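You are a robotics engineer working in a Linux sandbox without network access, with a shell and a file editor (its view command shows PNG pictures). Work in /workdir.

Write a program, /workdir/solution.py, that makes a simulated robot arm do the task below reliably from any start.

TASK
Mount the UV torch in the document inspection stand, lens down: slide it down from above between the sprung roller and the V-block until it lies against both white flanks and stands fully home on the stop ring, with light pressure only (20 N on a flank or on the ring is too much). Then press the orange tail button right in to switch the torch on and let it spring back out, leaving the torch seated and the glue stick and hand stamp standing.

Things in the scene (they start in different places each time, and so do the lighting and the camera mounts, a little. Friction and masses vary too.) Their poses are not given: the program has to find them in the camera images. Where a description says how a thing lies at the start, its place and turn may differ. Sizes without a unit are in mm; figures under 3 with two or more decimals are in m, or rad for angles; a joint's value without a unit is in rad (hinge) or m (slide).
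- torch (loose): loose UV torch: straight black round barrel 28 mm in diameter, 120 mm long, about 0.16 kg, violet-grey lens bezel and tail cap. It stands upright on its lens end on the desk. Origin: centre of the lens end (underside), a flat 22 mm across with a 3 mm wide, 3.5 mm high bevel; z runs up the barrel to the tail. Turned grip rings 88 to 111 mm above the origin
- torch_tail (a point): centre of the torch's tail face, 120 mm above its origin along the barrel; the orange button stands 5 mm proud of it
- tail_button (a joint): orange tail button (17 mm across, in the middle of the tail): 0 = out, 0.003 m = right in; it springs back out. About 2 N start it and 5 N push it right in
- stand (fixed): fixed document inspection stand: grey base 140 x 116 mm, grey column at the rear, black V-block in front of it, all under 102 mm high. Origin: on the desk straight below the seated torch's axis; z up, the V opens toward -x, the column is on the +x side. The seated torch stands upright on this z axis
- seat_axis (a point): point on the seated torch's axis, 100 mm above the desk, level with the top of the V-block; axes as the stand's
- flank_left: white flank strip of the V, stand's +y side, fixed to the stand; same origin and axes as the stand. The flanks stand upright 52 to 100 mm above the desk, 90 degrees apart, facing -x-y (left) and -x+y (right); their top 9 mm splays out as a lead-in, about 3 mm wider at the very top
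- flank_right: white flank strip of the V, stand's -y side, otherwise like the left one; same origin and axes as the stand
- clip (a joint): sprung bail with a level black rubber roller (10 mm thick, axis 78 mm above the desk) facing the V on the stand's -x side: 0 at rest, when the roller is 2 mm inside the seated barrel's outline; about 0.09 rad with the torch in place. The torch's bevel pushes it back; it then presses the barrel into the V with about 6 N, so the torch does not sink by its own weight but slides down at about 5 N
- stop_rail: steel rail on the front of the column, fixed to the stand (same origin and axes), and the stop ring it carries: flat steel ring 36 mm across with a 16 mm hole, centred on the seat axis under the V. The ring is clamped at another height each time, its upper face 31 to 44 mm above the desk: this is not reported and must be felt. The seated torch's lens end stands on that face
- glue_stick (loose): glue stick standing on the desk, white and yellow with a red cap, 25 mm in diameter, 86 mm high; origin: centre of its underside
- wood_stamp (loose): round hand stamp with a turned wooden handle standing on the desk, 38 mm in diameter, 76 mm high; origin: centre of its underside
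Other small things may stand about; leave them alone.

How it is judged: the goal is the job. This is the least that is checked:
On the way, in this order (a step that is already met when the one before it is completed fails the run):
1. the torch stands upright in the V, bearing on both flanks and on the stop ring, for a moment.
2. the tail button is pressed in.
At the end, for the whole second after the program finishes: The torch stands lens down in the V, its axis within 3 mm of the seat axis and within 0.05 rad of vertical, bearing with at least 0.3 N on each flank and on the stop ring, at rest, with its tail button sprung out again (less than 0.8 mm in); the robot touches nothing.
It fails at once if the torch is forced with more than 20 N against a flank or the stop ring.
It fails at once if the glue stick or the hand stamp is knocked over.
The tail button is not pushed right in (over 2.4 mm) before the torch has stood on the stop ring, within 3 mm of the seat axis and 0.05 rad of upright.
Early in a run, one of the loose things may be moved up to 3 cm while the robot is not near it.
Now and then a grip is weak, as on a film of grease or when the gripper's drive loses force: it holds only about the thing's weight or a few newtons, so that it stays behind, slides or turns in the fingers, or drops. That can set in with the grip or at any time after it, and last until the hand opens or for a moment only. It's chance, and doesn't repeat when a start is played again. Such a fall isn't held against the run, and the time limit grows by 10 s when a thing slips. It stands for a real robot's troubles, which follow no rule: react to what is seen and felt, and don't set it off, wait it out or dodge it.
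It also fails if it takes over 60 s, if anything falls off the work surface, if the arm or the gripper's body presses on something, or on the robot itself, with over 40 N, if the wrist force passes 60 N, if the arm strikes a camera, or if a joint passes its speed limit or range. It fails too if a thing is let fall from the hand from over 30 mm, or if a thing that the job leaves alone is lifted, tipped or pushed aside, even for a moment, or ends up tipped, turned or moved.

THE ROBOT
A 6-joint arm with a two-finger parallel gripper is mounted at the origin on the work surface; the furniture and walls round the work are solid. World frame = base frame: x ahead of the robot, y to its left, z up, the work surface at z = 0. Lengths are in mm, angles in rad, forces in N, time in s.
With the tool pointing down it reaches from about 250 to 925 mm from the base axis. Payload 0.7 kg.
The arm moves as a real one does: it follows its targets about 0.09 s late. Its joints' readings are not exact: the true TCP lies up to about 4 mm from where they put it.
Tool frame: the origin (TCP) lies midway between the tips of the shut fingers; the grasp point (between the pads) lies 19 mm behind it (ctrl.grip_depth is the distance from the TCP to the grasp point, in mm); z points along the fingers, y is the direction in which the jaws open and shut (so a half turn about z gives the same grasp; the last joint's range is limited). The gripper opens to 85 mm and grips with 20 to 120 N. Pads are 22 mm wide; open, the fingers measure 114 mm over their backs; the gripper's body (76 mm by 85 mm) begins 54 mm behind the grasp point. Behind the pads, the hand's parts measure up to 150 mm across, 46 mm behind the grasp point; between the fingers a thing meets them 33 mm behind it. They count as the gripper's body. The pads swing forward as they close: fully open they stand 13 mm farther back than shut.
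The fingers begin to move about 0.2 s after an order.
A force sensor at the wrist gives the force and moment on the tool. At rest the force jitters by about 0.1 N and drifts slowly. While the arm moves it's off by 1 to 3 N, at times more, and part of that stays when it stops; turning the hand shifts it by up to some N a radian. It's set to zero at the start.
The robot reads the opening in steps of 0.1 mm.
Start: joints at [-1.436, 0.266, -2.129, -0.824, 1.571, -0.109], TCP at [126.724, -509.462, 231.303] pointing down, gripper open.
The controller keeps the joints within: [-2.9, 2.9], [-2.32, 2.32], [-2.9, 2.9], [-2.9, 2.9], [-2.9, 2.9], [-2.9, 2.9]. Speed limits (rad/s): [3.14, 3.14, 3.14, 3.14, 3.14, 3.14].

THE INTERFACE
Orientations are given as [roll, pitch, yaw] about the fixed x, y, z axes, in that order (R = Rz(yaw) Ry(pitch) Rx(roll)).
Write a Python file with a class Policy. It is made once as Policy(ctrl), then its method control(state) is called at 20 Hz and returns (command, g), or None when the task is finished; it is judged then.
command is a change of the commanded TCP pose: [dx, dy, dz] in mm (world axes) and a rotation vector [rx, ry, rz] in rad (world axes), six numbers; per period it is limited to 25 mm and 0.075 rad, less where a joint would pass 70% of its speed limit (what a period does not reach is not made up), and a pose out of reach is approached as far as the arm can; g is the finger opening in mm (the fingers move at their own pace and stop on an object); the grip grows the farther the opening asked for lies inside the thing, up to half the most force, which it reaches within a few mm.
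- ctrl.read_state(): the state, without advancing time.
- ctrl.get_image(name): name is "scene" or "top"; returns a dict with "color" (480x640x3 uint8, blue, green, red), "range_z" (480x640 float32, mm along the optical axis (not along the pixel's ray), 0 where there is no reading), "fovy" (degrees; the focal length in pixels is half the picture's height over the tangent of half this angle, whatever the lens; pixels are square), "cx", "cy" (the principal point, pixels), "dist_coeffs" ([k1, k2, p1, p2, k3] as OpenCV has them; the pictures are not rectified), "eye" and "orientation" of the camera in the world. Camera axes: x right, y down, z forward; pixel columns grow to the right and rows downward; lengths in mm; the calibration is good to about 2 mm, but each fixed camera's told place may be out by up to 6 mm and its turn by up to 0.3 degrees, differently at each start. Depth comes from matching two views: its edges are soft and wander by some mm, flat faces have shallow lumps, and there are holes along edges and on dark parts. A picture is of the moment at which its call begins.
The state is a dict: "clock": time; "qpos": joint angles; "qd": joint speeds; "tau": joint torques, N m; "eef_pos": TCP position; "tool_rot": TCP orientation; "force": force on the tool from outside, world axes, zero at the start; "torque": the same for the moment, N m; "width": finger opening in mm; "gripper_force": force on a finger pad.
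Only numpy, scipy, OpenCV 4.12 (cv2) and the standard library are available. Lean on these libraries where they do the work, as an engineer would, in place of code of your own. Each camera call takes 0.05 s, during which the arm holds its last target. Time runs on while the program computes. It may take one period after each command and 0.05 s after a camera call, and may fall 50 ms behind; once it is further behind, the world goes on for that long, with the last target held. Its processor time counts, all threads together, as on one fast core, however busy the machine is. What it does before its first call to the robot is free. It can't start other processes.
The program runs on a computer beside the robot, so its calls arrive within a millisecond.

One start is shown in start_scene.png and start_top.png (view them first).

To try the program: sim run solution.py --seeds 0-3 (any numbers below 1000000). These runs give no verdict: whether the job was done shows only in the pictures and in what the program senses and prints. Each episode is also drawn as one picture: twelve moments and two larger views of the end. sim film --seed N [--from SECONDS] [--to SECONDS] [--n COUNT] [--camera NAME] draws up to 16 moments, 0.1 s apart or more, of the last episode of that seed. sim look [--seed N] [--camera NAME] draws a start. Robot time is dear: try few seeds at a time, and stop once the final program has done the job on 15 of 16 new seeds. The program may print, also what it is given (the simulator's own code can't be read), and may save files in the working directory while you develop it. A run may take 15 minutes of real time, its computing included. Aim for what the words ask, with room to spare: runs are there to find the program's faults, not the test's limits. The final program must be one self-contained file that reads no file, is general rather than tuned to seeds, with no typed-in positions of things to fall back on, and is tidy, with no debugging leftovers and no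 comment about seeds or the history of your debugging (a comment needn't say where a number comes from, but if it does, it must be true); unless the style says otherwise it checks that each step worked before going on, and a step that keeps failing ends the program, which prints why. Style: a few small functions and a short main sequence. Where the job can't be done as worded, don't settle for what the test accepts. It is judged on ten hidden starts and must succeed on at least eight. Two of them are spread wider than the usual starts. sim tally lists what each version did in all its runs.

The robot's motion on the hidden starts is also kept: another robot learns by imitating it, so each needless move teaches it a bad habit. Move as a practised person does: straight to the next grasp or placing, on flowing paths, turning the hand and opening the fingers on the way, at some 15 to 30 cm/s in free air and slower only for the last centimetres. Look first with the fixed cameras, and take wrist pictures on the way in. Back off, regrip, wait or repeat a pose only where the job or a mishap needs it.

View /workdir/start_scene.png

View /workdir/start_top.png

```bash
cd /workdir; ls -la; sim --help; sim run --help; sim look --help; python3 -c "import matplotlib; print(matplotlib.__version__)"; nproc
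```

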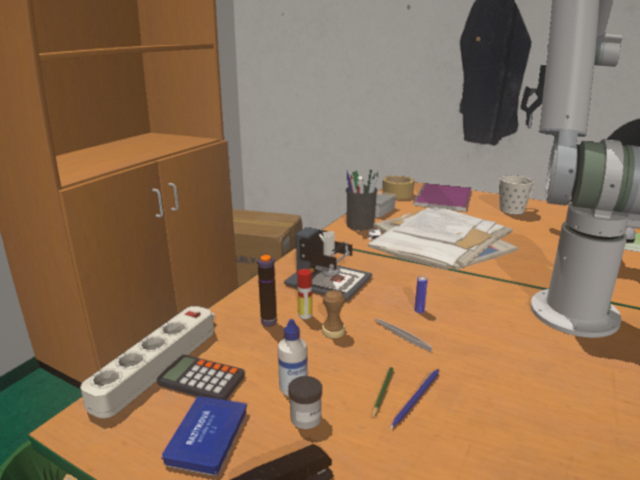

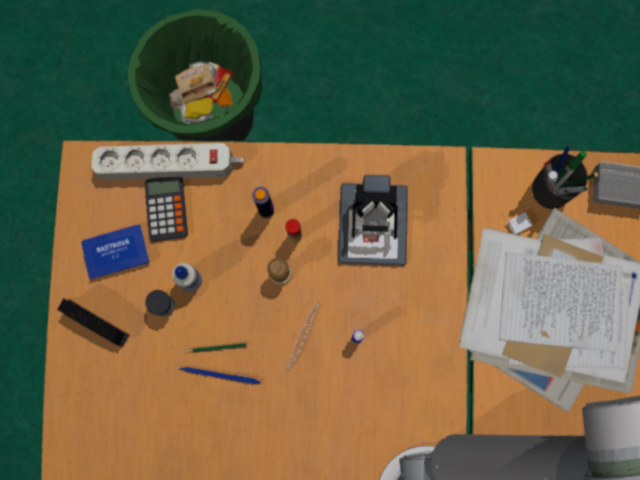

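```text
total 736
drwxr-xr-x  3 agent agent   4096 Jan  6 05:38 .
drwxr-xr-x 23 root  root    4096 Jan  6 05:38 ..
drwxr-xr-x  2 agent agent   4096 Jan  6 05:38 pics
-rw-r--r--  1 agent agent 380063 Jan  1  1970 start_scene.png
-rw-r--r--  1 agent agent 359581 Jan  1  1970 start_top.png
usage: sim [-h] {run,look,film,tally} ...

positional arguments:
  {run,look,film,tally}

options:
  -h, --help            show this help message and exit
usage: sim run [-h] [--seeds SEEDS] [--film] program

positional arguments:
  program

options:
  -h, --help     show this help message and exit
  --seeds SEEDS
  --film
usage: sim look [-h] [--seed SEED] [--camera CAMERA]

options:
  -h, --help       show this help message and exit
  --seed SEED
  --camera CAMERA
4
Traceback (most recent call last):
  File "<string>", line 1, in <module>
    import matplotlib; print(matplotlib.__version__)
    ^^^^^^^^^^^^^^^^^
ModuleNotFoundError: No module named 'matplotlib'
```

```bash
cd /workdir; mkdir -p data; cat > cap.py <<'E'
import numpy as np, pickle, os, glob
class Policy:
    def __init__(s, ctrl):
        s.c=ctrl
    def control(s, st):
        d={'st':st}
        for n in ('top','scene'):
            d[n]=[s.c.get_image(n) for _ in range(3)]
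        k=len(glob.glob('data/cap*.pkl'))
        pickle.dump(d,open(f'data/cap{k}_{os.getpid()}.pkl','wb'))
        print(k,st, s.c.grip_depth, [a for a in dir(s.c) if a[0]!='_'])
        for n in ('top','scene'):
            print({a:b for a,b in d[n][0].items() if a not in('color','range_z')})
        return None
E
sim run cap.py --seeds 0-7; ls data pics
```

```text
seed 0: ran (1.6 s)
  peaks (forces smoothed over 0.04 s; joint_speed as a share of its limit): {'wrist_N': 0.01, 'joint_speed': 0.0}
  printed:
    3 {'clock': 0.0, 'qpos': array([-1.43610171,  0.26620844, -2.12906167, -0.82313535,  1.57080035,
           -0.10910352]), 'qd': array([ 0.00014156, -0.00021954, -0.00065273,  0.00010284, -0.0004398 ,
           -0.00023638]), 'tau': array([ 2.52849554e-02, -1.66858635e+01,  1.13239819e+01, -2.53731207e+00,
           -6.43674620e-03,  1.20797130e-02]), 'eef_pos': array([ 126.6820203 , -509.15842239,  230.79164481]), 'tool_rot': array([-3.14144292e+00,  1.33003733e-03, -1.32699809e+00]), 'force': array([0., 0., 0.]), 'torque': array([-6.21704036e-05, -8.74757440e-04,  5.29149873e-04]), 'gripper_force': 0.0, 'width': 85.396} 18.700000000000003 ['MotionError', 'get_image', 'grip_depth', 'read_state']
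    {'fovy': 32.35564403245301, 'cx': 315.69871746583084, 'cy': 229.07311456363303, 'dist_coeffs': array([-0.2820511,  0.       ,  0.       ,  0.       ,  0.       ]), 'eye': array([ 176.59405085,  192.83109504, 1384.31088098]), 'orientation': array([-2.93930626e+00, -9.85716560e-04, -1.57542624e+00])}
    {'fovy': 51.80977406046702, 'cx': 318.14118057890516, 'cy': 247.77882129881715, 'dist_coeffs': array([-0.12994133,  0.        ,  0.        ,  0.        ,  0.        ]), 'eye': array([ 69.99642821, 849.06349884, 428.18618752]), 'orientation': array([-1.98252832,  0.02318578, -2.69586808])}
seed 1: ran (1.6 s)
  peaks (forces smoothed over 0.04 s; joint_speed as a share of its limit): {'wrist_N': 0.01, 'joint_speed': 0.0}
  printed:
    0 {'clock': 0.0, 'qpos': array([-1.43609992,  0.26621008, -2.12906416, -0.82313713,  1.57080085,
           -0.1090988 ]), 'qd': array([-3.00152856e-04,  9.18307826e-05, -5.58518109e-04,  3.42096628e-04,
            7.89346282e-04,  3.20958304e-04]), 'tau': array([  0.03191283, -16.72594217,  11.33910898,  -2.53277311,
             0.02733741,   0.02831618]), 'eef_pos': array([ 126.68292542, -509.15736903,  230.79009373]), 'tool_rot': array([-3.14144217e+00,  1.33231447e-03, -1.32700102e+00]), 'force': array([0., 0., 0.]), 'torque': array([0.01013894, 0.0067589 , 0.00382046]), 'gripper_force': 0.0, 'width': 85.396} 18.700000000000003 ['MotionError', 'get_image', 'grip_depth', 'read_state']
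    {'fovy': 32.35564403245301, 'cx': 315.69871746583084, 'cy': 229.07311456363303, 'dist_coeffs': array([-0.2820511,  0.       ,  0.       ,  0.       ,  0.       ]), 'eye': array([ 176.37028109,  182.14050049, 1379.82712855]), 'orientation': array([-2.96371688, -0.00334963, -1.58981916])}
    {'fovy': 51.80977406046702, 'cx': 318.14118057890516, 'cy': 247.77882129881715, 'dist_coeffs': array([-0.12994133,  0.        ,  0.        ,  0.        ,  0.        ]), 'eye': array([ 86.16753128, 867.44833647, 430.85533111]), 'orientation': array([-1.99201842,  0.00449691, -2.64850767])}
seed 2: ran (1.6 s)
  peaks (forces smoothed over 0.04 s; joint_speed as a share of its limit): {'wrist_N': 0.01, 'joint_speed': 0.0}
  printed:
    2 {'clock': 0.0, 'qpos': array([-1.43609752,  0.26621014, -2.12906301, -0.82313552,  1.57079891,
           -0.10909737]), 'qd': array([-0.00037981, -0.00030697,  0.00039312,  0.00059914,  0.00047984,
           -0.00070606]), 'tau': array([ 2.53947530e-02, -1.67528835e+01,  1.13227875e+01, -2.53792137e+00,
           -3.66343500e-03, -2.21619716e-02]), 'eef_pos': array([ 126.68375757, -509.15730776,  230.79025244]), 'tool_rot': array([-3.14144404e+00,  1.33304540e-03, -1.32700005e+00]), 'force': array([0., 0., 0.]), 'torque': array([-0.00015564,  0.00147297,  0.00111075]), 'gripper_force': 0.0, 'width': 85.396} 18.700000000000003 ['MotionError', 'get_image', 'grip_depth', 'read_state']
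    {'fovy': 32.35564403245301, 'cx': 315.69871746583084, 'cy': 229.07311456363303, 'dist_coeffs': array([-0.2820511,  0.       ,  0.       ,  0.       ,  0.       ]), 'eye': array([ 162.64220375,  174.61593491, 1408.69610016]), 'orientation': array([-2.94447774,  0.00854016, -1.59972065])}
    {'fovy': 51.80977406046702, 'cx': 318.14118057890516, 'cy': 247.77882129881715, 'dist_coeffs': array([-0.12994133,  0.        ,  0.        ,  0.        ,  0.        ]), 'eye': array([ 65.33147191, 848.76352913, 436.7783524 ]), 'orientation': array([-1.99643961e+00, -2.51700622e-03, -2.66305647e+00])}
seed 3: ran (1.6 s)
  peaks (forces smoothed over 0.04 s; joint_speed as a share of its limit): {'wrist_N': 0.01, 'joint_speed': 0.0}
  printed:
    1 {'clock': 0.0, 'qpos': array([-1.43609925,  0.26620982, -2.12906479, -0.82313572,  1.57080325,
           -0.10909974]), 'qd': array([-4.84999730e-04,  2.98377573e-04,  5.68368516e-05,  7.26293238e-04,
           -3.33811189e-05, -5.56054781e-04]), 'tau': array([-1.86131412e-04, -1.67981477e+01,  1.13159018e+01, -2.50363179e+00,
            1.07592953e-02, -4.52885377e-03]), 'eef_pos': array([ 126.68370003, -509.15662557,  230.78974074]), 'tool_rot': array([-3.14143959e+00,  1.33382227e-03, -1.32699941e+00]), 'force': array([0., 0., 0.]), 'torque': array([-0.00798182,  0.00125017,  0.00608474]), 'gripper_force': 0.0, 'width': 85.396} 18.700000000000003 ['MotionError', 'get_image', 'grip_depth', 'read_state']
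    {'fovy': 32.35564403245301, 'cx': 315.69871746583084, 'cy': 229.07311456363303, 'dist_coeffs': array([-0.2820511,  0.       ,  0.       ,  0.       ,  0.       ]), 'eye': array([ 177.89251407,  174.18981347, 1403.61300506]), 'orientation': array([-2.95683602,  0.00511394, -1.58309347])}
    {'fovy': 51.80977406046702, 'cx': 318.14118057890516, 'cy': 247.77882129881715, 'dist_coeffs': array([-0.12994133,  0.        ,  0.        ,  0.        ,  0.        ]), 'eye': array([ 74.88445338, 860.43966176, 441.04235728]), 'orientation': array([-1.98715736, -0.02057623, -2.65237923])}
seed 4: ran (1.6 s)
  peaks (forces smoothed over 0.04 s; joint_speed as a share of its limit): {'wrist_N': 0.01, 'joint_speed': 0.0}
  printed:
    6 {'clock': 0.0, 'qpos': array([-1.4360995 ,  0.26621015, -2.12906352, -0.82313429,  1.57080122,
           -0.10909987]), 'qd': array([-2.47665242e-04,  1.30487511e-04, -1.94750120e-04,  8.35629751e-05,
           -2.02010727e-04, -8.44382642e-05]), 'tau': array([  0.02006454, -16.77659773,  11.31576494,  -2.52580092,
            -0.03099703,  -0.01687103]), 'eef_pos': array([ 126.6831768 , -509.1569949 ,  230.78983879]), 'tool_rot': array([-3.14144155e+00,  1.33452714e-03, -1.32699954e+00]), 'force': array([0., 0., 0.]), 'torque': array([ 0.00141591, -0.00264823,  0.01239241]), 'gripper_force': 0.0, 'width': 85.396} 18.700000000000003 ['MotionError', 'get_image', 'grip_depth', 'read_state']
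    {'fovy': 32.35564403245301, 'cx': 315.69871746583084, 'cy': 229.07311456363303, 'dist_coeffs': array([-0.2820511,  0.       ,  0.       ,  0.       ,  0.       ]), 'eye': array([ 178.56035484,  180.34722622, 1376.42486783]), 'orientation': array([-2.93751217,  0.00588708, -1.64473427])}
    {'fovy': 51.80977406046702, 'cx': 318.14118057890516, 'cy': 247.77882129881715, 'dist_coeffs': array([-0.12994133,  0.        ,  0.        ,  0.        ,  0.        ]), 'eye': array([ 81.37260896, 871.24930874, 452.51026947]), 'orientation': array([-2.006312  , -0.00745248, -2.66421684])}
seed 5: ran (1.6 s)
  peaks (forces smoothed over 0.04 s; joint_speed as a share of its limit): {'wrist_N': 0.01, 'joint_speed': 0.0}
  printed:
    4 {'clock': 0.0, 'qpos': array([-1.43609912,  0.26620826, -2.12906398, -0.82313844,  1.57080156,
           -0.10910211]), 'qd': array([-4.28715183e-06,  6.53354545e-04, -3.24474344e-04, -2.01425861e-04,
            2.89667225e-04, -2.46422473e-04]), 'tau': array([ 2.30877378e-02, -1.68326148e+01,  1.12851518e+01, -2.51171381e+00,
           -3.92001937e-02,  1.40835258e-02]), 'eef_pos': array([ 126.68354233, -509.15765405,  230.79133148]), 'tool_rot': array([-3.14144182e+00,  1.32894879e-03, -1.32699692e+00]), 'force': array([0., 0., 0.]), 'torque': array([-0.01192634, -0.00419463, -0.00101748]), 'gripper_force': 0.0, 'width': 85.396} 18.700000000000003 ['MotionError', 'get_image', 'grip_depth', 'read_state']
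    {'fovy': 32.35564403245301, 'cx': 315.69871746583084, 'cy': 229.07311456363303, 'dist_coeffs': array([-0.2820511,  0.       ,  0.       ,  0.       ,  0.       ]), 'eye': array([ 152.97947806,  180.53175485, 1406.43306878]), 'orientation': array([-2.93222319,  0.00347433, -1.60801109])}
    {'fovy': 51.80977406046702, 'cx': 318.14118057890516, 'cy': 247.77882129881715, 'dist_coeffs': array([-0.12994133,  0.        ,  0.        ,  0.        ,  0.        ]), 'eye': array([ 76.899181  , 876.72327711, 429.45316319]), 'orientation': array([-1.95073731,  0.01150556, -2.64527025])}
seed 6: ran (1.6 s)
  peaks (forces smoothed over 0.04 s; joint_speed as a share of its limit): {'wrist_N': 0.01, 'joint_speed': 0.0}
  printed:
    5 {'clock': 0.0, 'qpos': array([-1.43610187,  0.26620797, -2.12906404, -0.82313649,  1.57079832,
           -0.10909768]), 'qd': array([-5.23160530e-04,  5.29943264e-04,  3.39907374e-05,  3.31285612e-05,
           -1.11830372e-04, -3.67849266e-05]), 'tau': array([ 1.05605243e-02, -1.67798236e+01,  1.13207652e+01, -2.49715880e+00,
            2.55872503e-02,  1.35210810e-02]), 'eef_pos': array([ 126.68139031, -509.15765491,  230.79113224]), 'tool_rot': array([-3.14144486e+00,  1.33101745e-03, -1.32700409e+00]), 'force': array([0., 0., 0.]), 'torque': array([ 0.00147513, -0.0079813 ,  0.0055034 ]), 'gripper_force': 0.0, 'width': 85.396} 18.700000000000003 ['MotionError', 'get_image', 'grip_depth', 'read_state']
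    {'fovy': 32.35564403245301, 'cx': 315.69871746583084, 'cy': 229.07311456363303, 'dist_coeffs': array([-0.2820511,  0.       ,  0.       ,  0.       ,  0.       ]), 'eye': array([ 160.75953517,  161.80810106, 1407.33121001]), 'orientation': array([-2.94820318e+00,  4.58579122e-04, -1.54726647e+00])}
    {'fovy': 51.80977406046702, 'cx': 318.14118057890516, 'cy': 247.77882129881715, 'dist_coeffs': array([-0.12994133,  0.        ,  0.        ,  0.        ,  0.        ]), 'eye': array([ 87.72270262, 876.93616628, 453.53545572]), 'orientation': array([-1.98480328,  0.02140137, -2.67869802])}
seed 7: ran (1.6 s)
  peaks (forces smoothed over 0.04 s; joint_speed as a share of its limit): {'wrist_N': 0.01, 'joint_speed': 0.0}
  printed:
    7 {'clock': 0.0, 'qpos': array([-1.43610121,  0.26621021, -2.12906442, -0.82313913,  1.57080124,
           -0.10910153]), 'qd': array([-4.32565994e-04,  3.36047636e-06,  2.06833406e-05,  4.26205513e-04,
            6.22449728e-04, -6.05601782e-04]), 'tau': array([  0.01927091, -16.74536418,  11.29599231,  -2.46801084,
            -0.02708264,  -0.04265056]), 'eef_pos': array([ 126.68239232, -509.15782273,  230.79025041]), 'tool_rot': array([-3.14144195e+00,  1.33068457e-03, -1.32699959e+00]), 'force': array([0., 0., 0.]), 'torque': array([ 0.00940536, -0.00327831, -0.008684  ]), 'gripper_force': 0.0, 'width': 85.396} 18.700000000000003 ['MotionError', 'get_image', 'grip_depth', 'read_state']
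    {'fovy': 32.35564403245301, 'cx': 315.69871746583084, 'cy': 229.07311456363303, 'dist_coeffs': array([-0.2820511,  0.       ,  0.       ,  0.       ,  0.       ]), 'eye': array([ 177.69025232,  191.0661185 , 1376.54830246]), 'orientation': array([-2.95535419, -0.02460925, -1.58631081])}
    {'fovy': 51.80977406046702, 'cx': 318.14118057890516, 'cy': 247.77882129881715, 'dist_coeffs': array([-0.12994133,  0.        ,  0.        ,  0.        ,  0.        ]), 'eye': array([ 56.06604296, 855.73189578, 425.1398879 ]), 'orientation': array([-1.94595989,  0.01164614, -2.64568479])}
8 run
data:
cap0_877.pkl
cap1_876.pkl
cap2_875.pkl
cap3_872.pkl
cap4_912.pkl
cap5_915.pkl
cap6_909.pkl
cap7_918.pkl

pics:
```

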